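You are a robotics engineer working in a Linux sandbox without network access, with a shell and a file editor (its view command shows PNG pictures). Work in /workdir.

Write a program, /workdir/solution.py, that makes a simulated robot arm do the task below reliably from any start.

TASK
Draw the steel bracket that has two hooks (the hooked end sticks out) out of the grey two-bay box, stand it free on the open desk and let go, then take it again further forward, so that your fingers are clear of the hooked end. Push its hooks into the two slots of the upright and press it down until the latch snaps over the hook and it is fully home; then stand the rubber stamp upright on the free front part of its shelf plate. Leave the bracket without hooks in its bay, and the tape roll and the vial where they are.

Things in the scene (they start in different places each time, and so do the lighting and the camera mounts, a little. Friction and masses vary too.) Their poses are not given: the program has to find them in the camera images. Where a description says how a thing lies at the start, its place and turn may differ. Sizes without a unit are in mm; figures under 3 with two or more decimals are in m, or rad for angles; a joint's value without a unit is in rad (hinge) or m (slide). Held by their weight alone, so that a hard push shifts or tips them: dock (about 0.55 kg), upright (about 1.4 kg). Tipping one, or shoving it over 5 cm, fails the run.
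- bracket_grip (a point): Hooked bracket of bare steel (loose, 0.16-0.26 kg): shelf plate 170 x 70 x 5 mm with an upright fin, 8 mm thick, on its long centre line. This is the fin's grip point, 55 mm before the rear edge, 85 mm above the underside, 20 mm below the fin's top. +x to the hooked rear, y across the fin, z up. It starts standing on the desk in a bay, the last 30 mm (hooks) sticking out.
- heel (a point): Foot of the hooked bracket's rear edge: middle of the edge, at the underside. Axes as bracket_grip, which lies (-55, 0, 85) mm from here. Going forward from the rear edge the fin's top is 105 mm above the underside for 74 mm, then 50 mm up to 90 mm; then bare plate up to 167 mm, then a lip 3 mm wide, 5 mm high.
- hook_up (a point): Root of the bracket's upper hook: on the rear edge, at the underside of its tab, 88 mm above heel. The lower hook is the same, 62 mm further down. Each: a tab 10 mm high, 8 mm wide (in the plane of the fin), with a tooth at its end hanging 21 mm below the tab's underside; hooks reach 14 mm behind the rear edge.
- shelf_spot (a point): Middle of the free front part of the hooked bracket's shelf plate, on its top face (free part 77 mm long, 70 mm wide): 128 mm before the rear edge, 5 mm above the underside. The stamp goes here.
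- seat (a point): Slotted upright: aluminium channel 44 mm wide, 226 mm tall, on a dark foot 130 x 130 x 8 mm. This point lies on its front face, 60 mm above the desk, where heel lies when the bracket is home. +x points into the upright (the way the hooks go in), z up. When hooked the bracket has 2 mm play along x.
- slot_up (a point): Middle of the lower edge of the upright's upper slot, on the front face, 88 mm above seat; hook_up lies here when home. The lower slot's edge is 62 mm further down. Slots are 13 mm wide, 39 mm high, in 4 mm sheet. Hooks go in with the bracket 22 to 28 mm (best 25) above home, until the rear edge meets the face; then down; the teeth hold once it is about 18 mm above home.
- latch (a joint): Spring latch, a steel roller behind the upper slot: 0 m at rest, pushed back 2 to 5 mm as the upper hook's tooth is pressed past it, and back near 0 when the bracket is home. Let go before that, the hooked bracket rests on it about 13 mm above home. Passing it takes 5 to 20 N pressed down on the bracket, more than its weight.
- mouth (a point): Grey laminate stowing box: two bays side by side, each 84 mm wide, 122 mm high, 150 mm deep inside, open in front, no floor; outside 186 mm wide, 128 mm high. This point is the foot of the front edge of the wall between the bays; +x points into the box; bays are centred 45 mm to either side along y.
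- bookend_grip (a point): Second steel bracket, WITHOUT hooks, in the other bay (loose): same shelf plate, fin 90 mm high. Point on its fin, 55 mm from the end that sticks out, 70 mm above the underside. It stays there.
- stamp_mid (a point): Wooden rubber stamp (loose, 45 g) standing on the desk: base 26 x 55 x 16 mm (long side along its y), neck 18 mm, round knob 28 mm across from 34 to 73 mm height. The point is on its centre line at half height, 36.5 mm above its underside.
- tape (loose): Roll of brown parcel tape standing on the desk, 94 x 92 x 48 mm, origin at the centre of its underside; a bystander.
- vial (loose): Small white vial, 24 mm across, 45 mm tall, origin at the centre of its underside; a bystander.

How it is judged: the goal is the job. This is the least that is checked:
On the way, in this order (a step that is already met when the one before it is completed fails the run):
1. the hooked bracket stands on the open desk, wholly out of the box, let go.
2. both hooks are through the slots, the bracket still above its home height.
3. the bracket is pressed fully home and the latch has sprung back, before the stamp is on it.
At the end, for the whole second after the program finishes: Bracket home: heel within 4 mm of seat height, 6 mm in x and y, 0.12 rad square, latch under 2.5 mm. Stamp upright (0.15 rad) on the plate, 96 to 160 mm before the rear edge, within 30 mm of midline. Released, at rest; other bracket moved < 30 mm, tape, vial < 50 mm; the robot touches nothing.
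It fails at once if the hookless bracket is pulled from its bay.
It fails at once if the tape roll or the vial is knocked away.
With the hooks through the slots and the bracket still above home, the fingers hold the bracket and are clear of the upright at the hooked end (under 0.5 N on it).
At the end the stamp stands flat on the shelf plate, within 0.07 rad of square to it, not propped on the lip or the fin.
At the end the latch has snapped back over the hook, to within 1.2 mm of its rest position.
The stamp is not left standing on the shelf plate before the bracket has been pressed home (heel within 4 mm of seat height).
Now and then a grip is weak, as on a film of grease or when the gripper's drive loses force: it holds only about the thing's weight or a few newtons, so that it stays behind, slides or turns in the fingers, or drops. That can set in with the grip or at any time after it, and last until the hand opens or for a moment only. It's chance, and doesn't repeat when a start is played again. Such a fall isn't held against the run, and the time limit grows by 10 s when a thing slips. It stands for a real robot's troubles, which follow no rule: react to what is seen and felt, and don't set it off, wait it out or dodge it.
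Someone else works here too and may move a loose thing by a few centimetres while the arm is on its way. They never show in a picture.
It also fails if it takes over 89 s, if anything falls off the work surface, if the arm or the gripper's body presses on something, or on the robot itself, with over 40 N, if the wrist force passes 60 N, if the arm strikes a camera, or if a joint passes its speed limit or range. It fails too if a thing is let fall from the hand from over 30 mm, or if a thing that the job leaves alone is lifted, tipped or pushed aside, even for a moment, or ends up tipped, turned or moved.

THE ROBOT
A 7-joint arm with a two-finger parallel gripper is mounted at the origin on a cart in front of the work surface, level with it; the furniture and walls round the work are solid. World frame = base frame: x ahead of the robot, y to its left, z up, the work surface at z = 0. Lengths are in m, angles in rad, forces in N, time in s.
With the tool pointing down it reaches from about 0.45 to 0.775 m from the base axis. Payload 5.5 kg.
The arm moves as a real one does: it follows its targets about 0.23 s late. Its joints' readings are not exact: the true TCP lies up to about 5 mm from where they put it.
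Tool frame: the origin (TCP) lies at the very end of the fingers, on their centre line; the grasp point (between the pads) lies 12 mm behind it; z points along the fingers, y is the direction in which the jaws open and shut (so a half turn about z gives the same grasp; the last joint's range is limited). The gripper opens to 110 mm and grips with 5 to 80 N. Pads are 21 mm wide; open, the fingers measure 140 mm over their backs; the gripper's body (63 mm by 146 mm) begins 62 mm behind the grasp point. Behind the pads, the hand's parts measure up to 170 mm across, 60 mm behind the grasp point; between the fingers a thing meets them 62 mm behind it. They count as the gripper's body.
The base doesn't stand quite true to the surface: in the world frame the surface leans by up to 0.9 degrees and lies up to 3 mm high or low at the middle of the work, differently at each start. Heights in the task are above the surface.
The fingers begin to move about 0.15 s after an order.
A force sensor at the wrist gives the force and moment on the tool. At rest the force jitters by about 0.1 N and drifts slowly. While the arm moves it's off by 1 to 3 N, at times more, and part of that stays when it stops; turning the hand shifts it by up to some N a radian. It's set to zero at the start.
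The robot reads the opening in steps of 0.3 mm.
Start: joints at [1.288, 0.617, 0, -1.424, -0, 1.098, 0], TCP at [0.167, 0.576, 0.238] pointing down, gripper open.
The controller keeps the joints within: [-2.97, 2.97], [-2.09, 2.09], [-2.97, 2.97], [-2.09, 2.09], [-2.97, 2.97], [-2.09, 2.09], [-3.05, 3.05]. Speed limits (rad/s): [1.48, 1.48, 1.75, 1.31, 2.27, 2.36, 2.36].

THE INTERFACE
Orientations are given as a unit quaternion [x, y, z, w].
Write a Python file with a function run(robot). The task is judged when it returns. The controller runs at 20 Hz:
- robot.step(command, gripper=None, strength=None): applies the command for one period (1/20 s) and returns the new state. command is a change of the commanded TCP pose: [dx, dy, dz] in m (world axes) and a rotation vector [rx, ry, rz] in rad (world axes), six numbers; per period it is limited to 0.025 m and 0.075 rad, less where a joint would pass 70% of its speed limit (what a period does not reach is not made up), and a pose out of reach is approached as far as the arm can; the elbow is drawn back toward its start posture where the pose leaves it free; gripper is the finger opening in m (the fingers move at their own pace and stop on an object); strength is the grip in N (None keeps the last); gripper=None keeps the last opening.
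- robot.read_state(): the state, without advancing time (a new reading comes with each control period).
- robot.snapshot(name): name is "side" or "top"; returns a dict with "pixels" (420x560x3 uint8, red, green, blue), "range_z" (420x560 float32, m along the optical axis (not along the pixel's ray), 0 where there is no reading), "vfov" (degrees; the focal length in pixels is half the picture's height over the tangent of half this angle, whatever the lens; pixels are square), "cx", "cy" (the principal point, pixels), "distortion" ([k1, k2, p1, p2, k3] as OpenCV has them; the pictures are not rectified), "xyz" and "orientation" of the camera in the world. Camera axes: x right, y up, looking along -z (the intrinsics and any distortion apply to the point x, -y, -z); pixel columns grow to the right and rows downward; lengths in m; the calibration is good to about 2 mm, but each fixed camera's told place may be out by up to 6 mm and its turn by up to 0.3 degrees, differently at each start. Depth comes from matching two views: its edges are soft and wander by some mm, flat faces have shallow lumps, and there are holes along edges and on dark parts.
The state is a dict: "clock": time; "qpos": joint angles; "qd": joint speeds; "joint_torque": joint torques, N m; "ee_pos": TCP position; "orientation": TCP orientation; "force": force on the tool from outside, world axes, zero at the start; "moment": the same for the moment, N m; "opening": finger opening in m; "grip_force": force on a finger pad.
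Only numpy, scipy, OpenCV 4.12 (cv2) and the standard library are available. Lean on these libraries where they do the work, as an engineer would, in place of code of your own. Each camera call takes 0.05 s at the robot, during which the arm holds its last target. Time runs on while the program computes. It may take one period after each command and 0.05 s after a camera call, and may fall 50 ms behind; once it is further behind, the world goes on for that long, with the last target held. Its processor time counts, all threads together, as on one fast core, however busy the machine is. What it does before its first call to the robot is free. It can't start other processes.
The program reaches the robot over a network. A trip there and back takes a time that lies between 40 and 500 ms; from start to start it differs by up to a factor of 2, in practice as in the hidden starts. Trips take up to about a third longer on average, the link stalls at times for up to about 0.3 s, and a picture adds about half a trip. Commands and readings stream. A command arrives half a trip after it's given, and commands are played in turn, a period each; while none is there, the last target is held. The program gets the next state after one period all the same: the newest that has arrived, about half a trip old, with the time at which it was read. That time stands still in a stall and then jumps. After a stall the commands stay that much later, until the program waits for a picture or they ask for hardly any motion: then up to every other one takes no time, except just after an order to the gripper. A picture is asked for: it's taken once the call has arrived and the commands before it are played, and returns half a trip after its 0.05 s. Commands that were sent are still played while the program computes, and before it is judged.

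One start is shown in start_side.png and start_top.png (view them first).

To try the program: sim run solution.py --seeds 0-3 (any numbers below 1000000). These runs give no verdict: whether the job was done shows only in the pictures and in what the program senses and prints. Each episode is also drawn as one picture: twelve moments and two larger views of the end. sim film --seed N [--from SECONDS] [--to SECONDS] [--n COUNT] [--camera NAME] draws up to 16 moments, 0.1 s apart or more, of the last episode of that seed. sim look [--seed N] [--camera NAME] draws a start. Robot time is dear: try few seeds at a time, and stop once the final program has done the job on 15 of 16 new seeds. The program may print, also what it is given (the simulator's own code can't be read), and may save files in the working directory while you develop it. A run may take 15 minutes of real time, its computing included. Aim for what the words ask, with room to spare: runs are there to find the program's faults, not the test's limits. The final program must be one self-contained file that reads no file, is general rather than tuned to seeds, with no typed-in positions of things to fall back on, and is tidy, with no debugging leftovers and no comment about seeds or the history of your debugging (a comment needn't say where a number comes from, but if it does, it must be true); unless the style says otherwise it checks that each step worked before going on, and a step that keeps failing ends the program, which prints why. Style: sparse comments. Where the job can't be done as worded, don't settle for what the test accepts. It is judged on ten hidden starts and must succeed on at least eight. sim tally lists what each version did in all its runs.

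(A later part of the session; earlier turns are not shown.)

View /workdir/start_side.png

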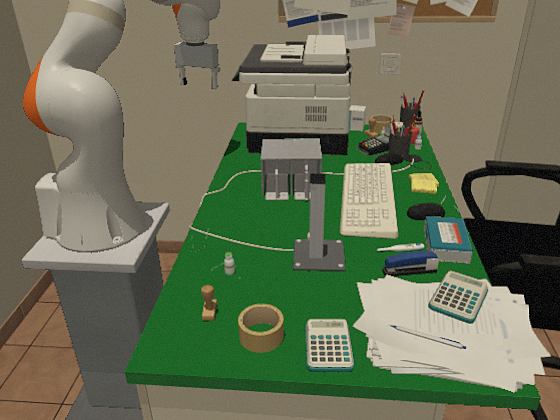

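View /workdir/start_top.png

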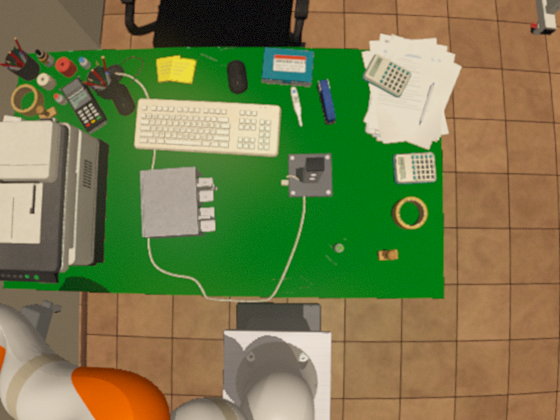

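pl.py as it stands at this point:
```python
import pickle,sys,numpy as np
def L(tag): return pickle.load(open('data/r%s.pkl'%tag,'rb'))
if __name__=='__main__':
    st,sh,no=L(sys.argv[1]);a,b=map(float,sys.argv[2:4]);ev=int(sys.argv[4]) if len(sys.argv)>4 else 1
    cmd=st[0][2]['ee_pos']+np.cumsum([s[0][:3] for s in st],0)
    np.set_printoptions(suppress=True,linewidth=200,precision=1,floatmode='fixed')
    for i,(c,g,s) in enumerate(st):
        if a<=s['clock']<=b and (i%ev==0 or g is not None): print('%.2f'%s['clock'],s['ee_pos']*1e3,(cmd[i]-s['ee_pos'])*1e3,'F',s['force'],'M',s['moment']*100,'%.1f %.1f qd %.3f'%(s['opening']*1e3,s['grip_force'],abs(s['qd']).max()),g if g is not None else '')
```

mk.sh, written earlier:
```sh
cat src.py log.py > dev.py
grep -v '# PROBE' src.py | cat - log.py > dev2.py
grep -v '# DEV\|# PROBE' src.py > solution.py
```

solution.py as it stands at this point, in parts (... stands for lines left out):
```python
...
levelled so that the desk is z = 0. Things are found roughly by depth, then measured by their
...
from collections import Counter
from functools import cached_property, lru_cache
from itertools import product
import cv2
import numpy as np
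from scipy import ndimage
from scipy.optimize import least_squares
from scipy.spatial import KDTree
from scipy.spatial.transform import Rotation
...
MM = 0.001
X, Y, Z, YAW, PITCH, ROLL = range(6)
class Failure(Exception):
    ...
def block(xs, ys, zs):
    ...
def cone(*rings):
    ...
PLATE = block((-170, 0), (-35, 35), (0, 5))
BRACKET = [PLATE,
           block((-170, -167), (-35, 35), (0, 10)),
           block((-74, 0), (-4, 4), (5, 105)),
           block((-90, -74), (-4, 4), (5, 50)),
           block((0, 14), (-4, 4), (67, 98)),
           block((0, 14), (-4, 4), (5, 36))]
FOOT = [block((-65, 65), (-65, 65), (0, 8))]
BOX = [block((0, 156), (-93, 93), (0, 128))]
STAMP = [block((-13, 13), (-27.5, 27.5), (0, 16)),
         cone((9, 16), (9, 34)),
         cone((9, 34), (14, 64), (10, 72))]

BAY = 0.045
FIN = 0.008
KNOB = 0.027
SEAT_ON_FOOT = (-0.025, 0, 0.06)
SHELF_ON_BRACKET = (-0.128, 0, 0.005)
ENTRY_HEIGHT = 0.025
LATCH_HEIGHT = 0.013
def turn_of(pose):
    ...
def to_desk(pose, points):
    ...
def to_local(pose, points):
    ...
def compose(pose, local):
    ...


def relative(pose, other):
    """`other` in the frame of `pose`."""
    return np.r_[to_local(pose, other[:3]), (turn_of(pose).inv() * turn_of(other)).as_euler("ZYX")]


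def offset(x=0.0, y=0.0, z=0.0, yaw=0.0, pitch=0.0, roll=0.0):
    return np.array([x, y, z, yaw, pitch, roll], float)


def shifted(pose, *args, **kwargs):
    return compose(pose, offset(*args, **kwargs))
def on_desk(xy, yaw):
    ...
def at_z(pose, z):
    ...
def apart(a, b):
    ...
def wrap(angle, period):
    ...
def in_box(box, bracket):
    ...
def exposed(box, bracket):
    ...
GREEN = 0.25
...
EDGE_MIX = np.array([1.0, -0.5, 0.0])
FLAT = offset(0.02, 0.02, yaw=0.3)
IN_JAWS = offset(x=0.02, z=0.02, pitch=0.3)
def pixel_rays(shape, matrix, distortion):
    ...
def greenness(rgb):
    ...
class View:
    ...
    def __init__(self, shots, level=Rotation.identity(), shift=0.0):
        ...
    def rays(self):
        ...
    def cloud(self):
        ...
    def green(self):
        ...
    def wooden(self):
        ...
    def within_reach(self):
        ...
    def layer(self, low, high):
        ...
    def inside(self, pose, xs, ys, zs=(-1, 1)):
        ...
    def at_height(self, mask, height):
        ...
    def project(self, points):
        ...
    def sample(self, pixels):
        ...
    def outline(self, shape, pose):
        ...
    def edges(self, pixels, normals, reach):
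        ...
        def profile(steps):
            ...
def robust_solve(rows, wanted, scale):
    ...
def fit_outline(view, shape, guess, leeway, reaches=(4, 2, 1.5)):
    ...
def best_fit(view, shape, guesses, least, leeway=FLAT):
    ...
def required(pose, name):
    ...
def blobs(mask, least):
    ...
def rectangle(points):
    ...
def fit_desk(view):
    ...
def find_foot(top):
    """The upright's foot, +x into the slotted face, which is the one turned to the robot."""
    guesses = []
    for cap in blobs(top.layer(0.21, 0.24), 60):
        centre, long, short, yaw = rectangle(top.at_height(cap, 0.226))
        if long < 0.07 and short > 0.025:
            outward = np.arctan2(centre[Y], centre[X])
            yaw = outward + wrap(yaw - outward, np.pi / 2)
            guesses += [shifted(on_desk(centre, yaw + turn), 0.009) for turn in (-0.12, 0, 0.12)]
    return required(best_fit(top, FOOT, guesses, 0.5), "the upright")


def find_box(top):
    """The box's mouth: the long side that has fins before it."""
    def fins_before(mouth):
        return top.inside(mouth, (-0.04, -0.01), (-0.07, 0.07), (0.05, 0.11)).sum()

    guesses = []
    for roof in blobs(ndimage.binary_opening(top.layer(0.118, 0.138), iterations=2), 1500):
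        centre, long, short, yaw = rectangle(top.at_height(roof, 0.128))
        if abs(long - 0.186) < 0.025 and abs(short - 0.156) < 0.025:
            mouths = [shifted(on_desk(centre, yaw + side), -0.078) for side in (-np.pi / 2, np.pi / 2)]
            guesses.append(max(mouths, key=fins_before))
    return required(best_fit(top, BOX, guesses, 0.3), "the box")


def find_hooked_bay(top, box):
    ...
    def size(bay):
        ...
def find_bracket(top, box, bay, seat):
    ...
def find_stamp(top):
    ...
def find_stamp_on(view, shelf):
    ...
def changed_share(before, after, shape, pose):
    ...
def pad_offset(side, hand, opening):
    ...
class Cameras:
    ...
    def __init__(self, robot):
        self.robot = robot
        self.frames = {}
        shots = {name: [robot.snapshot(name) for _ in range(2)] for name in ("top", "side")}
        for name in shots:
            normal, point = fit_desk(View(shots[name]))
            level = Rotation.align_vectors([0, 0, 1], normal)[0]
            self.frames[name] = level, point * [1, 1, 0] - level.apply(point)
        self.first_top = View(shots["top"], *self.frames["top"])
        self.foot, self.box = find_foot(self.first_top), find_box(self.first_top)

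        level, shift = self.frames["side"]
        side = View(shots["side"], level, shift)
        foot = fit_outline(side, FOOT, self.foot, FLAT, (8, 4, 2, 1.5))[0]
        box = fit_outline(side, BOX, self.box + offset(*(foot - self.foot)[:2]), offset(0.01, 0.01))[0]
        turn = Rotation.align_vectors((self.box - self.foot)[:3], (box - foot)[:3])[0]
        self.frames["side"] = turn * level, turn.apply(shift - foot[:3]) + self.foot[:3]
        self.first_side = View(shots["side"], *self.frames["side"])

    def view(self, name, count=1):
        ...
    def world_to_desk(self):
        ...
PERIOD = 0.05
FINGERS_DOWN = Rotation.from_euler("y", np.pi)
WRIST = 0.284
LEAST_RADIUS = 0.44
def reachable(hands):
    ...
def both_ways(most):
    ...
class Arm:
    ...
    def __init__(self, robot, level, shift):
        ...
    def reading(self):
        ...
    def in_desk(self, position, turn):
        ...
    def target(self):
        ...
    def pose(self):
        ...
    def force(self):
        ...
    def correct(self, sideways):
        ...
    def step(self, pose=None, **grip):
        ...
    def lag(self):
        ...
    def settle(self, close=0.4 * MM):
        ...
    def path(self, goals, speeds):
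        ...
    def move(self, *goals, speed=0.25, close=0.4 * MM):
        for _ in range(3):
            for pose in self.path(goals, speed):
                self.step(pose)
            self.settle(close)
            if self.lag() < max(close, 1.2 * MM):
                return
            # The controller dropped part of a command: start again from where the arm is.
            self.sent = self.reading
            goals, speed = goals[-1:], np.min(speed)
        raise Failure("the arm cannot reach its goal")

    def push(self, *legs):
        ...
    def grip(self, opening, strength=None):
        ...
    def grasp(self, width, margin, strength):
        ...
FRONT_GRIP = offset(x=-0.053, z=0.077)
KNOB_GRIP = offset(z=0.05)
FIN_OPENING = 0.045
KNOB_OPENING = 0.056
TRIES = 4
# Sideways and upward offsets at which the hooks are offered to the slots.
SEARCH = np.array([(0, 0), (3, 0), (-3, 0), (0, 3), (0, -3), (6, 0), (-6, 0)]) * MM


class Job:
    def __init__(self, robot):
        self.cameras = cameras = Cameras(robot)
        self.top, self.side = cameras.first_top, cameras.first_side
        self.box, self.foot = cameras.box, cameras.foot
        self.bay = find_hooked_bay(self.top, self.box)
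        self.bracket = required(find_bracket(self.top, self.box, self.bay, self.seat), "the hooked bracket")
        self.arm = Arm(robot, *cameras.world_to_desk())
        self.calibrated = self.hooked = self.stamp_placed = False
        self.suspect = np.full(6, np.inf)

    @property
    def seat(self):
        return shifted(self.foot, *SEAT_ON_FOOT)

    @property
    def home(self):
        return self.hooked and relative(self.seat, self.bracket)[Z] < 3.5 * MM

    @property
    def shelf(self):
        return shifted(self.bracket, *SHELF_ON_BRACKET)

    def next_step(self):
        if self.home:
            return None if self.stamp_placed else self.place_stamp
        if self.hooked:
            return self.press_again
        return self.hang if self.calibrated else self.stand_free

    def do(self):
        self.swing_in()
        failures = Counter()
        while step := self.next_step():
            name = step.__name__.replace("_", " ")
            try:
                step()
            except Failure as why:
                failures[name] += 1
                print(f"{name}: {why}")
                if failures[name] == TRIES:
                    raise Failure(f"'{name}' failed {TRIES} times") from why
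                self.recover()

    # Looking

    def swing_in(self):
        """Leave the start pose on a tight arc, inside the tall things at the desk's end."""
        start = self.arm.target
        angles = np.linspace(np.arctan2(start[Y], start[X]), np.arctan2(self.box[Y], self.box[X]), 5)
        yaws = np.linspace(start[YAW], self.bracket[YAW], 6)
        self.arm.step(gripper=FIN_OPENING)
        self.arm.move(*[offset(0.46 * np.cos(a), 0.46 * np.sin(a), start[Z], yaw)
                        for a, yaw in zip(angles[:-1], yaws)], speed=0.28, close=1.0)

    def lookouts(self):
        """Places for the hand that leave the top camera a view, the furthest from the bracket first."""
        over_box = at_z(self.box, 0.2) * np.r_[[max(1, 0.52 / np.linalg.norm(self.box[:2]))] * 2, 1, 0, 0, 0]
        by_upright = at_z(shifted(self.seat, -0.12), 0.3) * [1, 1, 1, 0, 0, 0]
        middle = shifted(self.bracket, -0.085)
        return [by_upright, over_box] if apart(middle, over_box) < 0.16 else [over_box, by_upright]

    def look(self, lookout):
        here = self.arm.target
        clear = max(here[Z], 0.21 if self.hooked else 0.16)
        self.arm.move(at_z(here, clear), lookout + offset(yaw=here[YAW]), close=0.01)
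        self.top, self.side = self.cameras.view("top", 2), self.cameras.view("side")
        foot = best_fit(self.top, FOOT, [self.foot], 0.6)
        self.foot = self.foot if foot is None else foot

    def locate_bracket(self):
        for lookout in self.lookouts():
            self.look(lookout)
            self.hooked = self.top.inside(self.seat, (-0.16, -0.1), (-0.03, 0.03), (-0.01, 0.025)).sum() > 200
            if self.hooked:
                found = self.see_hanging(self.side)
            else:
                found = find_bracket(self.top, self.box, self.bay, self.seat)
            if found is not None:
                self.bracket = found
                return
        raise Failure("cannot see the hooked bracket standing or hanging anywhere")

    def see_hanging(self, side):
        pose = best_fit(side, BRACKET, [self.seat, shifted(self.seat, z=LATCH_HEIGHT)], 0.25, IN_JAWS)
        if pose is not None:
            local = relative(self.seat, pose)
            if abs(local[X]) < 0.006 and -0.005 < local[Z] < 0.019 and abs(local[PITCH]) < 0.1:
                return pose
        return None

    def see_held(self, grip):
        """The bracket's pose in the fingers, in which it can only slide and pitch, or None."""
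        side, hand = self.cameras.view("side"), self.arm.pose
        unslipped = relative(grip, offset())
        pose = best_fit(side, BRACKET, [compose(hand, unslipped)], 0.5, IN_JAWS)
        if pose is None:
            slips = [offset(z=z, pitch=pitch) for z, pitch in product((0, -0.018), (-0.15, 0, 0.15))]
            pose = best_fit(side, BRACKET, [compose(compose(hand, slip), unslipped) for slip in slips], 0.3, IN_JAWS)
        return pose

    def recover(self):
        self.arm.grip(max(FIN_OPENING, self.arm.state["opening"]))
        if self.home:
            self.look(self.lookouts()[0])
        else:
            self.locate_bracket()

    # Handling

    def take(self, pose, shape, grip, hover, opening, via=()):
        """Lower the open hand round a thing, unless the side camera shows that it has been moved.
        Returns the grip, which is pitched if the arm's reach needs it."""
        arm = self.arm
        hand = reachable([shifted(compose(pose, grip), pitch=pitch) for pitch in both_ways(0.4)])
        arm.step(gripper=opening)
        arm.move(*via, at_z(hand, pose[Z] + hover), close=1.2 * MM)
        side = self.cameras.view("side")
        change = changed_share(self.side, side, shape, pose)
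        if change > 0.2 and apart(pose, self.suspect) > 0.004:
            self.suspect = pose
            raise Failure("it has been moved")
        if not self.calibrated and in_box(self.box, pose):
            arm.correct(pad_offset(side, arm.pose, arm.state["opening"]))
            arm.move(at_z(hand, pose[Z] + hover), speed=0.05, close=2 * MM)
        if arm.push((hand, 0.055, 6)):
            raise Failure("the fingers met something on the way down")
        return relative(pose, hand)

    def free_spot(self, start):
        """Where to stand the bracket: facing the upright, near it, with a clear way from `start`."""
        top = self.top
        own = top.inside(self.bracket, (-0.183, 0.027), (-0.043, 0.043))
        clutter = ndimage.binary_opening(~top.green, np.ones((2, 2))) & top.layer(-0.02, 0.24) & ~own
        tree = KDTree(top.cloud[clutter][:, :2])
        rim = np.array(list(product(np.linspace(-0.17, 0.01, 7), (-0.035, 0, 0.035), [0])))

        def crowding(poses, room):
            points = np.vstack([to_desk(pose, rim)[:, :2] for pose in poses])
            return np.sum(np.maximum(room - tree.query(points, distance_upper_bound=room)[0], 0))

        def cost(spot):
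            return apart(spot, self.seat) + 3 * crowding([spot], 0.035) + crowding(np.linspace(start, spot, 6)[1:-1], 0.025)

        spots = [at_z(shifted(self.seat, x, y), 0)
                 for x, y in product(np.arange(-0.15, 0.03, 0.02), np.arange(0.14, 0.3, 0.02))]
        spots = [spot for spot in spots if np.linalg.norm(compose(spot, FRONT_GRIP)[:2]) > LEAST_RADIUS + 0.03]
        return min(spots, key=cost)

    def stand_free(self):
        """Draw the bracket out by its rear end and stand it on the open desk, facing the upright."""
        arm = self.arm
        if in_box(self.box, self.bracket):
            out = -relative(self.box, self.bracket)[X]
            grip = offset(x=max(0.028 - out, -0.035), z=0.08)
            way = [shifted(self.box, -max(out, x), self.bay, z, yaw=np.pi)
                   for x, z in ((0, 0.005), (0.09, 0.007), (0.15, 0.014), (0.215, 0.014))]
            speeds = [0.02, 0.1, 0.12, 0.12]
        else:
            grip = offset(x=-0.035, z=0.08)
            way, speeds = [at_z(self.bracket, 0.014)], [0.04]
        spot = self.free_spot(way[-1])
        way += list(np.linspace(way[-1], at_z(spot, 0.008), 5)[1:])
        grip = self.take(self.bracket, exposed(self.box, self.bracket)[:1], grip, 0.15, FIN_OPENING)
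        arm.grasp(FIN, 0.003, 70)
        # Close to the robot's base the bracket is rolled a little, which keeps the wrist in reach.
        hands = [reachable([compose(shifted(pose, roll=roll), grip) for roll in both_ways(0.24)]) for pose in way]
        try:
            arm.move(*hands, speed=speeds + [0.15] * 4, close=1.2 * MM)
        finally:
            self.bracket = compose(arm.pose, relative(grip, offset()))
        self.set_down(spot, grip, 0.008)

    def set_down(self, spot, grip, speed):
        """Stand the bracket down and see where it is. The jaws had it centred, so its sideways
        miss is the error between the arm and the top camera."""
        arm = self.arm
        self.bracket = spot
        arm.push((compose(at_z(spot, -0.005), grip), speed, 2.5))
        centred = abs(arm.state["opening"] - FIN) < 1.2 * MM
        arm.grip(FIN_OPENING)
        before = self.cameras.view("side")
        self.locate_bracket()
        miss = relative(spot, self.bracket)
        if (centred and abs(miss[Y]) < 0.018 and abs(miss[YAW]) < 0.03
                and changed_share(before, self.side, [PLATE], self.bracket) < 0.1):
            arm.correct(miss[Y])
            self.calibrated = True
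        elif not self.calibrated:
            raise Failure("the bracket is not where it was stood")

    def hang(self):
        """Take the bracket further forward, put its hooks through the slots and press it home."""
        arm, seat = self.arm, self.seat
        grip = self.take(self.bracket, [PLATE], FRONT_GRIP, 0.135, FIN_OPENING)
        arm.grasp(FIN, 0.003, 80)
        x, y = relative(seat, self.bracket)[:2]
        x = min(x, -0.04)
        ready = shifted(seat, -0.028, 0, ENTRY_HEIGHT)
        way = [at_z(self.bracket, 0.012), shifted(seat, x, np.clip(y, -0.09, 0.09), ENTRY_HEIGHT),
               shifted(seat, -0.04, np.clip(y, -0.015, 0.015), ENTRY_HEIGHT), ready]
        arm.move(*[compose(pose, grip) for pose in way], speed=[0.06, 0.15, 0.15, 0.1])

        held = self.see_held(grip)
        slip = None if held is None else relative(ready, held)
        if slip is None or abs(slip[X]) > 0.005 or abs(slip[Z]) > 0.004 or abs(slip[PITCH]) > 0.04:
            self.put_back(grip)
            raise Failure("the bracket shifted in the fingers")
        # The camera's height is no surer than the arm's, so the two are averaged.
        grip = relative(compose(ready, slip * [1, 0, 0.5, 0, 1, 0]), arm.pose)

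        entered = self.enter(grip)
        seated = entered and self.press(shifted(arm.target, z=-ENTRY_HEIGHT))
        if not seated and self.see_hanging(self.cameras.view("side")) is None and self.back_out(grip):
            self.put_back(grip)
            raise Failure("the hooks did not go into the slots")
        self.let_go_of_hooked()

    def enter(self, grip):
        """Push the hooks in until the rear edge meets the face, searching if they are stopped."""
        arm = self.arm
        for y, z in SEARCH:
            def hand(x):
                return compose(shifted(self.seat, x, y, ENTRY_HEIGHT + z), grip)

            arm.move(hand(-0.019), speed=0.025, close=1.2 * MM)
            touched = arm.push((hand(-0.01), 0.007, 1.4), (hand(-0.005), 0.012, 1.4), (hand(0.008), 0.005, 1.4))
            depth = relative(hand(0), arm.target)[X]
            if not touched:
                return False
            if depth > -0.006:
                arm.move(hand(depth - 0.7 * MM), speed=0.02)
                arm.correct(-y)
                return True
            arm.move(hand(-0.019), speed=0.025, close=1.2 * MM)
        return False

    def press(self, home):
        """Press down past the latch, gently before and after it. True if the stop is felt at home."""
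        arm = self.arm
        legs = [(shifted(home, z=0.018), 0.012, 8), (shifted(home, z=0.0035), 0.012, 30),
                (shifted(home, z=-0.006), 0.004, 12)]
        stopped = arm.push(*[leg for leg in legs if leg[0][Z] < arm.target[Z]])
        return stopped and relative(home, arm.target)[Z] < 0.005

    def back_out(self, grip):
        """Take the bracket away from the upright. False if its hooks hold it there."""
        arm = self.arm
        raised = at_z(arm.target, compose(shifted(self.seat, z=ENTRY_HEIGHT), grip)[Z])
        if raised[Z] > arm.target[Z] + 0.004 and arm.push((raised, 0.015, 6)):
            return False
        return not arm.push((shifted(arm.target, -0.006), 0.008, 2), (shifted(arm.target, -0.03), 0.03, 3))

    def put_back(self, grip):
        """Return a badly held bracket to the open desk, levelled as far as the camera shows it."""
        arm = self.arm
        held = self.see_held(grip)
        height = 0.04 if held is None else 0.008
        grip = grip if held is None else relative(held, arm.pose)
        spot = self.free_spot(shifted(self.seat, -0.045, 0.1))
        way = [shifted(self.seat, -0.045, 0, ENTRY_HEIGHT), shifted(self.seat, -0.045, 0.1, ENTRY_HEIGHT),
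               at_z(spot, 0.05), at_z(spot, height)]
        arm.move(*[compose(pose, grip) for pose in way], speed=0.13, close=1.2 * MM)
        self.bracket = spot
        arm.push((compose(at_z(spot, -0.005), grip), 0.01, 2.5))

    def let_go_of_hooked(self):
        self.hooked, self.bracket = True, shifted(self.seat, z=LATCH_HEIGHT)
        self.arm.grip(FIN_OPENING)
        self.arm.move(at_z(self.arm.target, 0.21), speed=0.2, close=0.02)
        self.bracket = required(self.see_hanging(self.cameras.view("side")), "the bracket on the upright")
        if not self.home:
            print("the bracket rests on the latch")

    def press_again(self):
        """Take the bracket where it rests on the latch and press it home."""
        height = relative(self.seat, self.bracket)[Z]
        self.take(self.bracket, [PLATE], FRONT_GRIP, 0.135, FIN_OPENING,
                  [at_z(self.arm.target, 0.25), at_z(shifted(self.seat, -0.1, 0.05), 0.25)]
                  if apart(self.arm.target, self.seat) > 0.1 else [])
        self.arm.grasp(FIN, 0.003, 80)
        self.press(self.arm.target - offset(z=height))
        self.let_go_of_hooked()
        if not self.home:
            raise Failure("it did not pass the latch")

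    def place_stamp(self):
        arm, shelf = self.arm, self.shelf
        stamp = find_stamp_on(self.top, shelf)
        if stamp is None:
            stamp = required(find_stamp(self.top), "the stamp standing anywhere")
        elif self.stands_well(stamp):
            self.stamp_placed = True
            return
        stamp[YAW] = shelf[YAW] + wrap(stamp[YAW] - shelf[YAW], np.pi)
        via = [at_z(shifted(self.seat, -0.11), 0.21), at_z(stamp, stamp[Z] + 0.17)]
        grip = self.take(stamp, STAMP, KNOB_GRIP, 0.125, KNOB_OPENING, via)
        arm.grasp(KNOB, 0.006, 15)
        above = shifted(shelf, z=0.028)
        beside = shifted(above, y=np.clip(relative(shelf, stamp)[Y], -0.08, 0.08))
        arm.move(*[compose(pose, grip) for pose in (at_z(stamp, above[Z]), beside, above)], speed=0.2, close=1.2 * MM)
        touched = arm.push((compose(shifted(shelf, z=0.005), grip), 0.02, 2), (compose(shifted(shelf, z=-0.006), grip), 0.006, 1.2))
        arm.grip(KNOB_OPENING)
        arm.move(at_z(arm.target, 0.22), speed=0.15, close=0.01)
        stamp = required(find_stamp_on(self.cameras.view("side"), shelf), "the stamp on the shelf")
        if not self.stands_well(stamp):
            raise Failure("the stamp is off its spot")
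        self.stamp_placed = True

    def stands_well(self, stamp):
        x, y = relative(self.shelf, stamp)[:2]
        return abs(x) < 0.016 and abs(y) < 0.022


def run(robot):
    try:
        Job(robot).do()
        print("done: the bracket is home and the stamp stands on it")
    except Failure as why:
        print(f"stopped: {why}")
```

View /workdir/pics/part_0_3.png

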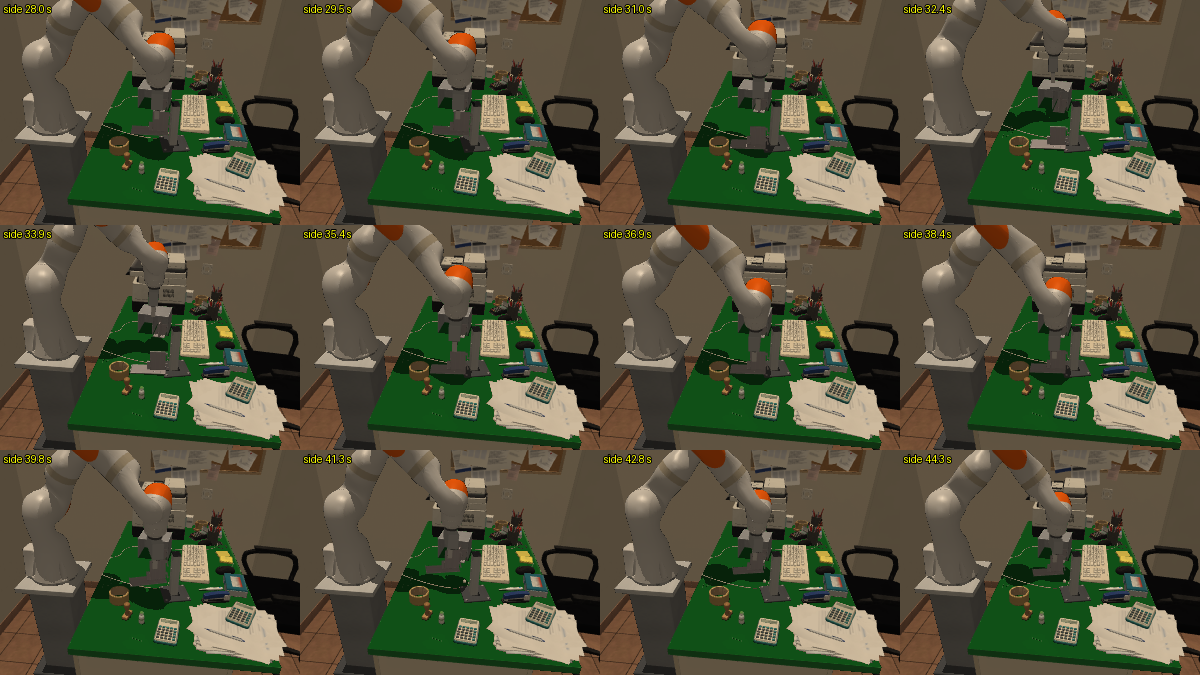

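```bash
cd /workdir; python3 - <<'E'
from pl import *
for tag in ('37000','40511','36767'):
    st,sh,no=L(tag);cmd=st[0][2]['ee_pos']+np.cumsum([s[0][:3] for s in st],0)
    print(tag)
    last=-9
    for i in range(8,len(st)):
        if np.abs([s[0] for s in st[i-8:i+1]]).max()<1e-9 and st[i][2]['clock']-last>2 and st[i][2]['clock']<30:
            last=st[i][2]['clock'];print('  ',round(last,1),np.round((cmd[i]-st[i][2]['ee_pos'])*1e3,2),np.round(st[i][2]['qpos'],2))
    v=np.array([abs(s[2]['qd'])/[1.48,1.48,1.75,1.31,2.27,2.36,2.36] for s in st]);i=v.max(1).argmax();print(v.max(0).round(2),st[i][2]['clock'])
E
```

```text
37000
   7.6 [-0.2  -0.7  -0.18] [ 0.68  0.76 -0.14 -1.65  0.16  0.73  2.21]
   12.8 [ 0.1  -0.99  0.02] [-0.16  0.72  0.27 -1.75 -0.25  0.71  0.4 ]
   19.6 [-0.44 -2.63 -0.46] [ 0.03  0.54  0.04 -1.87 -0.01  0.73  0.21]
   21.8 [-0.2  -0.7  -0.17] [ 0.04  0.66  0.02 -1.88 -0.    0.6   0.2 ]
   25.5 [ 0.05 -1.07  0.05] [-0.25  0.65 -0.   -1.58  0.02  0.9  -0.11]
[0.31 0.36 0.15 0.64 0.11 0.16 0.45] 1.3667
40511
   7.4 [ 0.01  0.01 -0.15] [ 0.45  0.78 -0.14 -1.63  0.16  0.75  1.84]
   13.7 [0.11 0.03 0.16] [ 0.02  0.82  0.16 -1.56 -0.16  0.79  0.06]
   20.2 [ 0.   -0.   -0.14] [ 0.1   0.75  0.03 -1.72 -0.02  0.69 -0.04]
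   23.2 [ 0.31 -0.32  0.08] [-0.25  0.66 -0.   -1.59 -0.    0.91 -0.43]
   28.8 [-0.07  0.02  0.01] [ 0.21  0.74  0.01 -1.73 -0.    0.69  0.04]
[0.26 0.35 0.16 0.62 0.11 0.17 0.37] 1.325
36767
   4.8 [ 0.38 -0.41 -0.38] [ 0.76  0.6  -0.43 -1.81  0.33  0.79  1.88]
   7.5 [-0.03 -0.12 -0.19] [ 0.58  0.69 -0.18 -1.84  0.19  0.61  2.  ]
   12.4 [ 0.43 -0.02  0.04] [-0.07  0.74  0.26 -1.72 -0.28  0.7   0.3 ]
   14.4 [-0.02 -0.13  0.06] [ 0.02  0.74  0.13 -1.72 -0.14  0.68  0.19]
   18.3 [-0.13 -1.06 -0.36] [ 0.09  0.56  0.04 -1.86 -0.04  0.71  0.11]
   20.4 [-0.04 -0.13 -0.09] [ 0.11  0.68  0.02 -1.86 -0.03  0.58  0.1 ]
   23.4 [ 0.17 -0.41  0.05] [-0.27  0.59 -0.   -1.71  0.01  0.83 -0.31]
   29.4 [ 0.27 -0.11  0.15] [-0.25  0.65  0.   -1.6   0.    0.88 -0.29]
[0.3  0.35 0.16 0.62 0.12 0.16 0.38] 1.35
```

```bash
cd /workdir; python3 - <<'E'
s=open('src.py').read()
def rep(a,b,n=1):
    global s
    assert s.count(a)>=1,a
    s=s.replace(a,b)
rep("block((0, 156), (-93, 93)","block((0, 158), (-93, 93)")
rep('''def offset(x=0.0''','''def inverse(pose):
    return relative(pose, np.zeros(6))


def offset(x=0.0''')
rep('''    return required(best_fit(top, FOOT, guesses, 0.5), "the upright")''','''    return best_fit(top, FOOT, guesses, 0.7)''')
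rep('''    return required(best_fit(top, BOX, guesses, 0.3), "the box")''','''    return best_fit(top, BOX, guesses, 0.3)''')
rep('''        self.foot, self.box = find_foot(self.first_top), find_box(self.first_top)
''','''        self.foot = required(find_foot(self.first_top), "the upright")
        self.box = required(find_box(self.first_top), "the box")
''')
rep('''            if self.lag() < max(close, 1.2 * MM):
                return
''','''            if self.lag() < max(close, 0.6 * MM):
                return
''')
rep('''        raise Failure("the arm cannot reach its goal")''','''        if np.linalg.norm((goals[-1] - self.pose)[:3]) > 3 * MM:
            raise Failure("the arm cannot reach its goal")''')
a=s.index("class Job:")
s=s[:a]+'''class Job:
    def __init__(self, robot):
        self.cameras = cameras = Cameras(robot)
        self.top, self.side = cameras.first_top, cameras.first_side
        self.box = cameras.box
        self.note_foot(cameras.foot)
        self.bay = find_hooked_bay(self.top, self.box)
        self.bracket = required(find_bracket(self.top, self.box, self.bay, self.seat), "the hooked bracket")
        self.arm = Arm(robot, *cameras.world_to_desk())
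        self.calibrated = self.stamp_placed = False
        self.hanging = None  # the bracket's pose from the seat, once it is on the upright
        self.suspect = np.full(6, np.inf)
        print("seat", self.seat, "box", self.box, "bracket", self.bracket)  # DEV

    @property
    def seat(self):
        return shifted(self.foot, *SEAT_ON_FOOT)

    @property
    def home(self):
        return self.hanging is not None and self.hanging[Z] < 3 * MM

    @property
    def shelf(self):
        return shifted(shifted(self.seat, pitch=self.hanging[PITCH]), *SHELF_ON_BRACKET)

    def next_step(self):
        if self.home:
            return None if self.stamp_placed else self.place_stamp
        if self.hanging is not None:
            return self.press_again
        return self.hang if self.calibrated else self.stand_free

    def do(self):
        self.swing_in()
        failures = Counter()
        while step := self.next_step():
            name = step.__name__.replace("_", " ")
            print("==", name)  # DEV
            try:
                step()
            except Failure as why:
                failures[name] += 1
                print(f"{name}: {why}")
                if failures[name] == TRIES:
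                    raise Failure(f"'{name}' failed {TRIES} times") from why
                self.recover()

    def recover(self):
        self.arm.grip(max(FIN_OPENING, self.arm.state["opening"]))
        if self.home:
            self.look(over_box=True)
        else:
            self.locate_bracket()

    # Looking

    def swing_in(self):
        """Leave the start pose on a tight arc, inside the tall things at the desk's end."""
        start = self.arm.target
        angles = np.linspace(np.arctan2(start[Y], start[X]), np.arctan2(self.box[Y], self.box[X]), 5)
        yaws = np.linspace(start[YAW], self.bracket[YAW], 6)
        self.arm.step(gripper=FIN_OPENING)
        self.arm.move(*[offset(0.46 * np.cos(a), 0.46 * np.sin(a), start[Z], yaw)
                        for a, yaw in zip(angles[:-1], yaws)], speed=[0.2, 0.3, 0.3, 0.3], close=np.inf)

    def look(self, over_box):
        """Picture the desk with the hand out of the way: over the box, or before the upright."""
        here = self.arm.target
        if over_box:
            x, y, z = *self.box[:2] * max(1, 0.52 / np.linalg.norm(self.box[:2])), 0.2
        else:
            x, y, z = *shifted(self.seat, -0.12)[:2], 0.3
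        clear = max(here[Z], 0.24 if apart(here, self.seat) < 0.12 else 0.16)
        self.arm.move(at_z(here, clear), offset(x, y, z, here[YAW]), close=0.01)
        self.top, self.side = self.cameras.view("top", 2), self.cameras.view("side")
        if over_box and (foot := find_foot(self.top)) is not None:
            print("foot", relative(self.foot, foot))  # DEV
            self.note_foot(foot)
        else:
            self.follow_upright(self.side)
        if not over_box and (box := find_box(self.top)) is not None:
            print("box", relative(self.box, box))  # DEV
            self.box = box

    def note_foot(self, foot):
        self.foot = foot
        self.foot_from_side, self.foot_share = fit_outline(self.side, FOOT, foot, FLAT)

    def follow_upright(self, side):
        """Keep up with the upright while the arm hides it from the top camera. True if it moved."""
        before = self.foot_from_side
        now = best_fit(side, FOOT, [before], 0.85 * self.foot_share)
        if now is None:
            guesses = [shifted(before, *xy) for xy in product(np.linspace(-0.04, 0.04, 5), (-0.03, 0, 0.03))]
            now = best_fit(side, FOOT, guesses, 0.6 * self.foot_share)
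        print("follow", None if now is None else relative(before, now), round(self.foot_share, 2))  # DEV
        if now is None or apart(now, before) < 1.5 * MM:
            return False
        self.foot, self.foot_from_side = compose(now, relative(before, self.foot)), now
        return True

    def locate_bracket(self):
        near_box = in_box(shifted(self.box, -0.05), self.bracket) and self.hanging is None
        for over_box in (not near_box, near_box):
            self.look(over_box)
            shelved = self.top.inside(self.seat, (-0.16, -0.1), (-0.03, 0.03), (-0.01, 0.025)).sum() > 200
            self.hanging = self.see_hanging(self.side) if shelved else None
            if self.hanging is not None:
                return
            if (found := find_bracket(self.top, self.box, self.bay, self.seat)) is not None:
                self.bracket = found
                return
        raise Failure("cannot see the hooked bracket standing or hanging anywhere")

    def see_hanging(self, side):
        """The bracket's pose from the seat if it hangs at home or on the latch, else None."""
        pose = best_fit(side, BRACKET, [self.seat, shifted(self.seat, z=LATCH_HEIGHT)], 0.4, IN_JAWS)
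        if pose is None:
            return None
        local = relative(self.seat, pose)
        print("hanging", local)  # DEV
        return local if abs(local[X]) < 0.006 and -0.006 < local[Z] < 0.019 and abs(local[PITCH]) < 0.1 else None

    def see_grip(self, side, grip):
        """The grip as it now is (the bracket can only slide and pitch in the fingers), or None."""
        hand = self.arm.pose
        pose = best_fit(side, BRACKET, [compose(hand, inverse(grip))], 0.55, IN_JAWS)
        if pose is None:
            slips = [offset(z=z, pitch=pitch) for z, pitch in product((0, -0.012, -0.024), (-0.15, 0, 0.15))]
            guesses = [compose(compose(hand, slip), inverse(grip)) for slip in slips]
            pose = best_fit(side, BRACKET, guesses, 0.4, IN_JAWS)
        return None if pose is None else relative(pose, hand)

    # Handling

    def take(self, pose, shape, grip, hover, opening, via=()):
        """Lower the open hand round a thing, unless the side camera shows that it has been moved.
        Returns the grip, which is pitched if the arm's reach needs it."""
        arm = self.arm
        hand = reachable([shifted(compose(pose, grip), pitch=pitch) for pitch in both_ways(0.4)])
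        arm.step(gripper=opening)
        arm.move(*via, at_z(hand, pose[Z] + hover), close=1.2 * MM)
        side = self.cameras.view("side")
        print("change", changed_share(self.side, side, shape, pose))  # DEV
        if changed_share(self.side, side, shape, pose) > 0.2 and apart(pose, self.suspect) > 0.004:
            self.suspect = pose
            raise Failure("it has been moved")
        if not self.calibrated and in_box(self.box, pose):
            arm.correct(pad_offset(side, arm.pose, arm.state["opening"]))
            arm.move(at_z(hand, pose[Z] + hover), speed=0.05, close=np.inf)
        if arm.push((hand, 0.055, 6)):
            raise Failure("the fingers met something on the way down")
        return relative(pose, hand)

    def free_spot(self, start):
        """Where to stand the bracket: facing the upright, near it, with a clear way from `start`."""
        top, seat = self.top, self.seat
        own = top.inside(self.bracket, (-0.183, 0.027), (-0.043, 0.043))
        clutter = ndimage.binary_opening(~top.green, np.ones((2, 2))) & top.layer(-0.02, 0.24) & ~own
        tree = KDTree(top.cloud[clutter][:, :2])
        rim = np.array(list(product(np.linspace(-0.17, 0.01, 7), (-0.035, 0, 0.035), [0])))

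        def crowding(poses, room):
            points = np.vstack([to_desk(pose, rim)[:, :2] for pose in poses])
            return np.sum(np.maximum(room - tree.query(points, distance_upper_bound=room)[0], 0))

        def cost(spot):
            way = np.linspace(start, spot, 6)[1:-1]
            return apart(spot, seat) + 3 * crowding([spot], 0.035) + crowding(way, 0.025)

        spots = [at_z(shifted(seat, x, y), 0)
                 for x, y in product(np.arange(-0.15, 0.03, 0.02), np.arange(0.16, 0.3, 0.02))]
        spots = [spot for spot in spots if np.linalg.norm(compose(spot, FRONT_GRIP)[:2]) > LEAST_RADIUS + 0.03]
        return min(spots, key=cost)

    def stand_free(self):
        """Draw the bracket out by its rear end and stand it on the open desk, facing the upright."""
        arm = self.arm
        if in_box(self.box, self.bracket):
            out = -relative(self.box, self.bracket)[X]
            grip = offset(x=max(0.028 - out, -0.035), z=0.08)
            way = [shifted(self.box, -max(out, x), self.bay, z, yaw=np.pi)
                   for x, z in ((0, 0.005), (0.09, 0.007), (0.15, 0.014), (0.215, 0.014))]
            speeds = [0.02, 0.1, 0.12, 0.12]
        else:
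            grip = offset(x=-0.035, z=0.08)
            way, speeds = [at_z(self.bracket, 0.014)], [0.04]
        spot = self.free_spot(way[-1])
        print("spot", spot)  # DEV
        way += list(np.linspace(way[-1], at_z(spot, 0.008), 5)[1:])
        grip = self.take(self.bracket, exposed(self.box, self.bracket)[:1], grip, 0.15, FIN_OPENING)
        arm.grasp(FIN, 0.003, 70)
        # Close to the robot's base the bracket is rolled a little, which keeps the wrist in reach.
        hands = [reachable([compose(shifted(pose, roll=roll), grip) for roll in both_ways(0.24)]) for pose in way]
        try:
            arm.move(*hands, speed=speeds + [0.16] * 4, close=1.2 * MM)
        finally:
            self.bracket = compose(arm.pose, inverse(grip))
        stood = self.set_down(spot, grip)
        centred = abs(arm.state["opening"] - FIN) < 1.2 * MM
        arm.grip(FIN_OPENING)
        before = self.cameras.view("side")
        self.locate_bracket()
        # The jaws had the fin centred, so its sideways miss is the error between arm and camera.
        miss = relative(stood, self.bracket)
        print("miss", miss, changed_share(before, self.side, [PLATE], self.bracket))  # DEV
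        if not centred or abs(miss[Y]) > 0.02 or abs(miss[YAW]) > 0.03 or in_box(self.box, self.bracket):
            raise Failure("the bracket is not where it was stood")
        if changed_share(before, self.side, [PLATE], self.bracket) > 0.1:
            raise Failure("the bracket has been moved")
        arm.correct(miss[Y])
        self.calibrated = True

    def set_down(self, spot, grip):
        """Lower the bracket onto the desk, the grip eased so that the stiff arm cannot press hard."""
        arm = self.arm
        arm.step(strength=20)
        touched = arm.push((compose(at_z(spot, 0.005), grip), 0.012, 2.5), (compose(at_z(spot, -0.005), grip), 0.006, 2))
        self.bracket = at_z(compose(arm.pose, inverse(grip)), 0)
        print("set down", touched, relative(spot, compose(arm.pose, inverse(grip))))  # DEV
        return self.bracket

    def hang(self):
        """Take the bracket further forward, put its hooks through the slots and press it home."""
        arm = self.arm
        grip = self.take(self.bracket, [PLATE], FRONT_GRIP, 0.135, FIN_OPENING)
        arm.grasp(FIN, 0.003, 80)
        self.follow_upright(self.cameras.view("side"))
        x, y = relative(self.seat, self.bracket)[:2]
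        way = [at_z(self.bracket, 0.012),
               shifted(self.seat, min(x, STANDOFF), np.clip(y, -0.1, 0.1), ENTRY_HEIGHT),
               shifted(self.seat, STANDOFF, 0, ENTRY_HEIGHT)]
        arm.move(*[compose(pose, grip) for pose in way], speed=[0.06, 0.17, 0.17], close=1.2 * MM)

        side = self.cameras.view("side")
        self.follow_upright(side)
        seen = self.see_grip(side, grip)
        slip = None if seen is None else compose(grip, inverse(seen))
        print("slip", slip)  # DEV
        if slip is None or np.any(abs(slip[[X, Z, PITCH]]) > [0.008, 0.007, 0.07]):
            self.put_back(grip)
            raise Failure("the bracket shifted in the fingers")
        # Shifts within the side camera's own error are left alone.
        doubt = offset(x=0.002, z=0.002, pitch=0.008)
        grip = relative(slip - np.clip(slip, -doubt, doubt), grip)

        grip = self.enter(grip)
        seated = grip is not None and self.press(shifted(arm.target, z=-ENTRY_HEIGHT))
        if not seated and self.see_hanging(self.cameras.view("side")) is None and self.back_out(seen):
            self.put_back(seen)
            raise Failure("the hooks did not go into the slots")
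        self.let_go_of_hanging()

    def enter(self, grip):
        """Push the hooks in until the rear edge meets the face, searching if they are stopped.
        True if they were not stopped."""
        arm = self.arm
        for y, z in SEARCH:
            def hand(x):
                return compose(shifted(self.seat, x, y, ENTRY_HEIGHT + z), grip)

            arm.move(hand(-0.028), hand(-0.02), speed=[0.06, 0.025], close=1.2 * MM)
            touched = arm.push((hand(-0.01), 0.008, 1.4), (hand(-0.005), 0.012, 1.4), (hand(0.007), 0.005, 1.4))
            depth = relative(hand(0), arm.target)[X]
            print("enter", y, z, touched, depth * 1000)  # DEV
            if depth > -0.007:
                arm.move(hand(depth - 0.7 * MM), speed=0.02, close=np.inf)
                for side in (0.006, -0.006):  # PROBE
                    arm.push((shifted(hand(depth - 0.7 * MM), y=side), 0.004, 1.2))  # PROBE
                    print("side", relative(hand(0), arm.target)[Y] * 1000)  # PROBE
                    arm.move(hand(depth - 0.7 * MM), speed=0.02)  # PROBE
                arm.correct(-y)
                return True
            arm.move(hand(-0.028), speed=0.04, close=0.005)
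            self.follow_upright(self.cameras.view("side"))
        return False

    def press(self, home):
        """Press down past the latch, gently before and after it. True if the stop is felt at home."""
        arm = self.arm
        legs = [(shifted(home, z=0.017), 0.012, 8), (shifted(home, z=0.004), 0.007, 27),
                (shifted(home, z=-0.007), 0.004, 12)]
        stopped = arm.push(*[leg for leg in legs if leg[0][Z] < arm.target[Z]])
        print("press", stopped, relative(home, arm.target))  # DEV
        return stopped and relative(home, arm.target)[Z] < 0.006

    def back_out(self, grip):
        """Take the bracket away from the upright. False if its hooks hold it there."""
        arm = self.arm
        raised = at_z(arm.target, compose(shifted(self.seat, z=ENTRY_HEIGHT), grip)[Z])
        if raised[Z] > arm.target[Z] + 0.004 and arm.push((raised, 0.015, 6)):
            return False
        return not arm.push((shifted(arm.target, -0.006), 0.008, 2), (shifted(arm.target, -0.03), 0.03, 3))

    def put_back(self, grip):
        """Return a badly held bracket to the open desk, levelled as far as the camera shows it."""
        seen = self.see_grip(self.cameras.view("side"), grip)
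        grip, height = (grip, 0.04) if seen is None else (seen, 0.012)
        aside = shifted(self.seat, STANDOFF, 0.1, ENTRY_HEIGHT)
        spot = self.free_spot(aside)
        way = [shifted(self.seat, STANDOFF, 0, ENTRY_HEIGHT), aside, at_z(spot, 0.05), at_z(spot, height)]
        self.arm.move(*[compose(pose, grip) for pose in way], speed=0.15, close=1.2 * MM)
        self.set_down(spot, grip)

    def let_go_of_hanging(self):
        self.hanging = offset(z=LATCH_HEIGHT)
        self.arm.grip(FIN_OPENING)
        self.arm.move(at_z(self.arm.target, 0.22), speed=0.2, close=0.02)
        side = self.cameras.view("side")
        self.follow_upright(side)
        self.hanging = required(self.see_hanging(side), "the bracket on the upright")
        if not self.home:
            print("the bracket rests on the latch")
            self.side = side

    def press_again(self):
        """Take the bracket where it rests on the latch and press it home."""
        bracket = compose(self.seat, self.hanging)
        via = [at_z(shifted(self.seat, -0.08, 0.06), 0.24)] if apart(self.arm.target, self.seat) > 0.1 else []
        self.take(bracket, [PLATE], FRONT_GRIP, 0.135, FIN_OPENING, via)
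        self.arm.grasp(FIN, 0.003, 80)
        self.press(self.arm.target - offset(z=max(self.hanging[Z], LATCH_HEIGHT)))
        self.let_go_of_hanging()
        if not self.home:
            raise Failure("it did not pass the latch")

    def place_stamp(self):
        arm = self.arm
        stamp = find_stamp_on(self.top, self.shelf)
        if stamp is None:
            stamp = required(find_stamp(self.top), "the stamp standing anywhere")
        elif self.stands_well(stamp):
            self.stamp_placed = True
            return
        stamp[YAW] = self.foot[YAW] + wrap(stamp[YAW] - self.foot[YAW], np.pi)
        print("stamp", stamp)  # DEV
        via = [at_z(shifted(self.seat, -0.11), 0.22), at_z(stamp, stamp[Z] + 0.17)]
        grip = self.take(stamp, STAMP, KNOB_GRIP, 0.125, KNOB_OPENING, via)
        arm.grasp(KNOB, 0.006, 15)
        print("opening", arm.state["opening"])  # DEV

        def hand(y, z):
            return compose(shifted(self.shelf, 0, y, z), grip)

        beside = hand(np.clip(relative(self.shelf, stamp)[Y], -0.08, 0.08), 0.028)
        arm.move(at_z(arm.target, beside[Z]), beside, hand(0, 0.028), speed=0.2, close=1.2 * MM)
        if self.follow_upright(self.cameras.view("side")):
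            arm.move(hand(0, 0.028), speed=0.1, close=1.2 * MM)
        touched = arm.push((hand(0, 0.006), 0.02, 2), (hand(0, -0.007), 0.006, 1.2))
        print("shelf", touched, relative(hand(0, 0), arm.target))  # DEV
        arm.grip(KNOB_OPENING)
        arm.move(at_z(arm.target, 0.22), speed=0.15, close=0.01)
        stamp = required(find_stamp_on(self.cameras.view("side"), self.shelf), "the stamp on the shelf")
        print("placed", relative(self.shelf, stamp))  # DEV
        if not self.stands_well(stamp):
            raise Failure("the stamp is off its spot")
        self.stamp_placed = True

    def stands_well(self, stamp):
        x, y = relative(self.shelf, stamp)[:2]
        return abs(x) < 0.016 and abs(y) < 0.024


def run(robot):
    try:
        Job(robot).do()
        print("done: the bracket is home and the stamp stands on it")
    except Failure as why:
        print(f"stopped: {why}")
'''
rep('''        grip = self.enter(grip)
        seated = grip is not None and self.press(''','''        seated = self.enter(grip) and self.press(''')
rep("TRIES = 4\n","STANDOFF = -0.055\nTRIES = 4\n")
open('src.py','w').write(s)
E
sh mk.sh; sim run dev.py --seeds 1,3,4,5 | grep -v ' fit '
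```

```text
seed 1: ran (48.59 s, 0.14 s of it while the program computed)
  peaks (forces smoothed over 0.04 s; joint_speed as a share of its limit): {'wrist_N': 16.81, 'joint_speed': 0.47}
  printed:
      0.0    bays [133.7, 108.6]
      0.7 seat [626.1, -114.7, 60.0, 177.1, 0.0, 0.0] box [483.4, 219.9, 0.0, 1532.3, 0.0, 0.0] bracket [527.2, 190.0, 0.0, -1610.0, 0.0, 0.0]
      3.2 == stand free
      3.2 spot [541.7, 73.3, 0.0, 177.1, 0.0, 0.0]
      5.0 change 0.0
      5.0    pads 6.0 30.1
     13.4 set down True [-0.1, -0.0, 2.4, 0.0, 0.2, -0.0]
     15.4 foot [-0.0, 0.0, 0.0, -0.1, 0.0, 0.0]
     15.4 miss [6.8, 6.7, 0.0, 2.3, -0.2, 0.0] 0.0
     15.4 == hang
     17.3 change 0.0
     19.6 follow [0.0, 0.1, 0.0, -0.5, 0.0, 0.0] 0.81
     22.0 follow [-0.0, 0.0, 0.0, -1.0, 0.0, 0.0] 0.81
     22.0 slip [1.8, -0.0, -5.2, 0.0, -28.1, 0.0]
     26.5 enter 0.0 0.0 True -1.8000279914754198
     28.4 side 4.399647219497627
     29.9 side -0.2830564005720291
     34.3 press True [-0.0, 0.0, -0.0, -0.0, -0.0, -0.0]
     35.5 follow [1.1, 0.2, 0.0, -0.3, 0.0, 0.0] 0.81
     35.5 hanging [0.6, 0.0, -2.0, -0.0, -24.5, -0.0]
     35.5 == place stamp
     35.5 stamp [542.4, -324.0, 0.0, 425.8, 0.0, 0.0]
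     37.6 change 0.014678899082568808
     40.3 opening 0.025784
     42.5 follow [1.1, 0.4, 0.0, -0.1, 0.0, 0.0] 0.81
     45.6 shelf True [-0.0, 0.0, -0.7, 0.0, 0.0, -0.0]
     47.1 placed [0.5, -8.4, -0.0, -0.0, 0.0, -0.0]
     47.1 done: the bracket is home and the stamp stands on it
    log 40511
seed 3: stopped at 11.75 s: the force at the wrist passed 60 N (11.75 s, 0.19 s of it while the program computed)
  peaks (forces smoothed over 0.04 s; joint_speed as a share of its limit): {'wrist_N': 60.0, 'joint_speed': 0.47}; upsets: ['upright was moved 25 mm at 9.9 s']
  printed:
      0.0    bays [105.0, 128.0]
      0.7 seat [605.2, -140.3, 60.0, 34.3, 0.0, 0.0] box [506.3, 225.8, 0.0, 1436.1, 0.0, 0.0] bracket [457.8, 204.4, 0.0, -1705.3, 0.0, 0.0]
      3.3 == stand free
      3.3 spot [548.4, 57.8, 0.0, 34.3, 0.0, 0.0]
      5.1 change 0.015706806282722512
      5.1    pads 7.5 50.9
    log 36767
seed 4: ran (51.47 s, 0.24 s of it while the program computed)
  peaks (forces smoothed over 0.04 s; joint_speed as a share of its limit): {'wrist_N': 18.13, 'joint_speed': 0.47}
  printed:
      0.0    bays [133.5, 107.1]
      0.8 seat [640.8, -153.8, 60.0, -169.9, 0.0, 0.0] box [524.7, 259.6, 0.0, 1434.7, 0.0, 0.0] bracket [565.1, 226.2, 0.0, -1708.2, 0.0, 0.0]
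      3.4 == stand free
      3.4 spot [539.7, 25.9, 0.0, -169.9, 0.0, 0.0]
      5.3 change 0.0
      5.3    pads 0.5 60.9
     13.7 set down True [-0.1, -0.0, 2.1, 0.0, 0.3, -0.1]
     16.2 foot [-0.0, -0.0, 0.0, -0.1, 0.0, 0.0]
     16.2 miss [-0.1, -0.5, -0.0, 0.8, -0.3, 0.1] 0.0009380863039399625
     16.2 == hang
     18.4 change 0.0009380863039399625
     20.9 follow [0.0, -0.0, 0.0, -0.1, 0.0, 0.0] 0.81
     23.2 follow [0.0, -0.1, 0.0, 2.8, 0.0, 0.0] 0.81
     23.2 slip [-0.0, -0.0, -1.4, -0.0, 2.6, -0.0]
     28.2 enter 0.0 0.0 True 0.5169407325167623
     29.9 side 3.2793076099774825
     31.6 side -1.493660020697624
     36.5 press True [-0.0, -0.0, -0.3, -0.0, -0.0, 0.0]
     37.9 follow [1.2, -0.2, 0.0, 2.2, 0.0, 0.0] 0.81
     37.9 hanging [0.4, -0.0, -1.6, 0.0, -13.8, 0.0]
     37.9 == place stamp
     37.9 stamp [444.9, -300.4, 0.0, 142.3, 0.0, 0.0]
     40.2 change 0.004073319755600814
     43.0 opening 0.025784
     45.1 follow [1.2, -0.1, 0.0, -1.0, 0.0, 0.0] 0.81
     48.4 shelf True [0.0, -0.0, -1.8, 0.0, -0.0, 0.0]
     50.0 placed [4.4, -2.6, 0.0, 0.0, 0.0, 0.0]
     50.0 done: the bracket is home and the stamp stands on it
    log 40217
seed 5: ran (77.78 s, 0.41 s of it while the program computed)
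  peaks (forces smoothed over 0.04 s; joint_speed as a share of its limit): {'wrist_N': 18.71, 'joint_speed': 0.48}
  printed:
      0.0    bays [108.4, 126.7]
      0.6 seat [613.8, -167.9, 60.0, -91.1, 0.0, 0.0] box [436.1, 287.2, 0.0, 1385.3, 0.0, 0.0] bracket [386.4, 267.6, 0.0, -1757.9, 0.0, 0.0]
      3.2 == stand free
      3.2 spot [540.5, 19.6, 0.0, -91.1, 0.0, 0.0]
      5.1 change 0.0
      5.1    pads 5.5 33.9
     13.6 set down True [-0.1, -0.0, 1.8, -0.0, 0.2, -0.0]
     16.2 foot [-0.0, 0.0, 0.0, -0.1, 0.0, 0.0]
     16.2 miss [1.7, 4.2, 0.0, 3.4, -0.2, 0.0] 0.0019860973187686196
     16.2 == hang
     18.6 change 0.0029791459781529296
     21.0 follow [-0.0, -0.0, 0.0, 0.5, 0.0, 0.0] 0.91
     23.3 follow [0.1, -0.1, 0.0, -0.4, 0.0, 0.0] 0.91
     23.3 slip [-0.7, -0.0, -1.7, 0.0, 0.6, -0.0]
     28.0 enter 0.0 0.0 True -0.4599603413554509
     29.9 side 4.199448767768022
     31.4 side -0.5839185703038972
     36.2 press True [-0.0, 0.0, -0.6, 0.0, 0.0, 0.0]
     37.5 follow [1.6, 0.3, 0.0, -2.9, 0.0, 0.0] 0.91
     37.5 hanging [-2.2, 0.0, -2.3, -0.0, -19.2, 0.0]
     37.5 == place stamp
     37.5 stamp [445.1, -215.1, 0.0, 256.7, 0.0, 0.0]
     39.5 change 0.05188679245283019
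     41.5 place stamp: the fingers met something on the way down
     44.4 foot [4.2, 0.8, 0.0, 11.4, 0.0, 0.0]
     44.4 == place stamp
     44.4 stamp [444.9, -215.0, 0.0, 267.9, 0.0, 0.0]
     48.0 change 0.004640371229698376
     50.7 opening 0.026077000000000003
     52.4 follow [21.9, 25.8, 0.0, -379.9, 0.0, 0.0] 0.74
     58.5 shelf False [-0.0, -0.0, -7.0, 0.0, 0.0, -0.0]
     60.4 place stamp: cannot see the stamp on the shelf
     62.5 foot [15.5, 15.4, 0.0, -158.3, 0.0, 0.0]
     62.5 == place stamp
     62.5 stamp [485.1, -80.3, 0.0, -1272.9, 0.0, 0.0]
     66.0 change 0.02040816326530612
     68.2 place stamp: the fingers met something on the way down
     70.6 foot [1.1, 0.6, 0.0, 7.6, 0.0, 0.0]
     70.6 == place stamp
     70.6 stamp [485.2, -80.2, 0.0, -1271.4, 0.0, 0.0]
     74.0 change 0.02981651376146789
     76.3 place stamp: the fingers met something on the way down
     76.3 stopped: 'place stamp' failed 4 times
    log 36455
seed 1 drawn, picture: /workdir/pics/film_16_1.png
seed 3 drawn, picture: /workdir/pics/film_16_3.png
seed 4 drawn, picture: /workdir/pics/film_16_4.png
seed 5 drawn, picture: /workdir/pics/film_16_5.png
4 run
```

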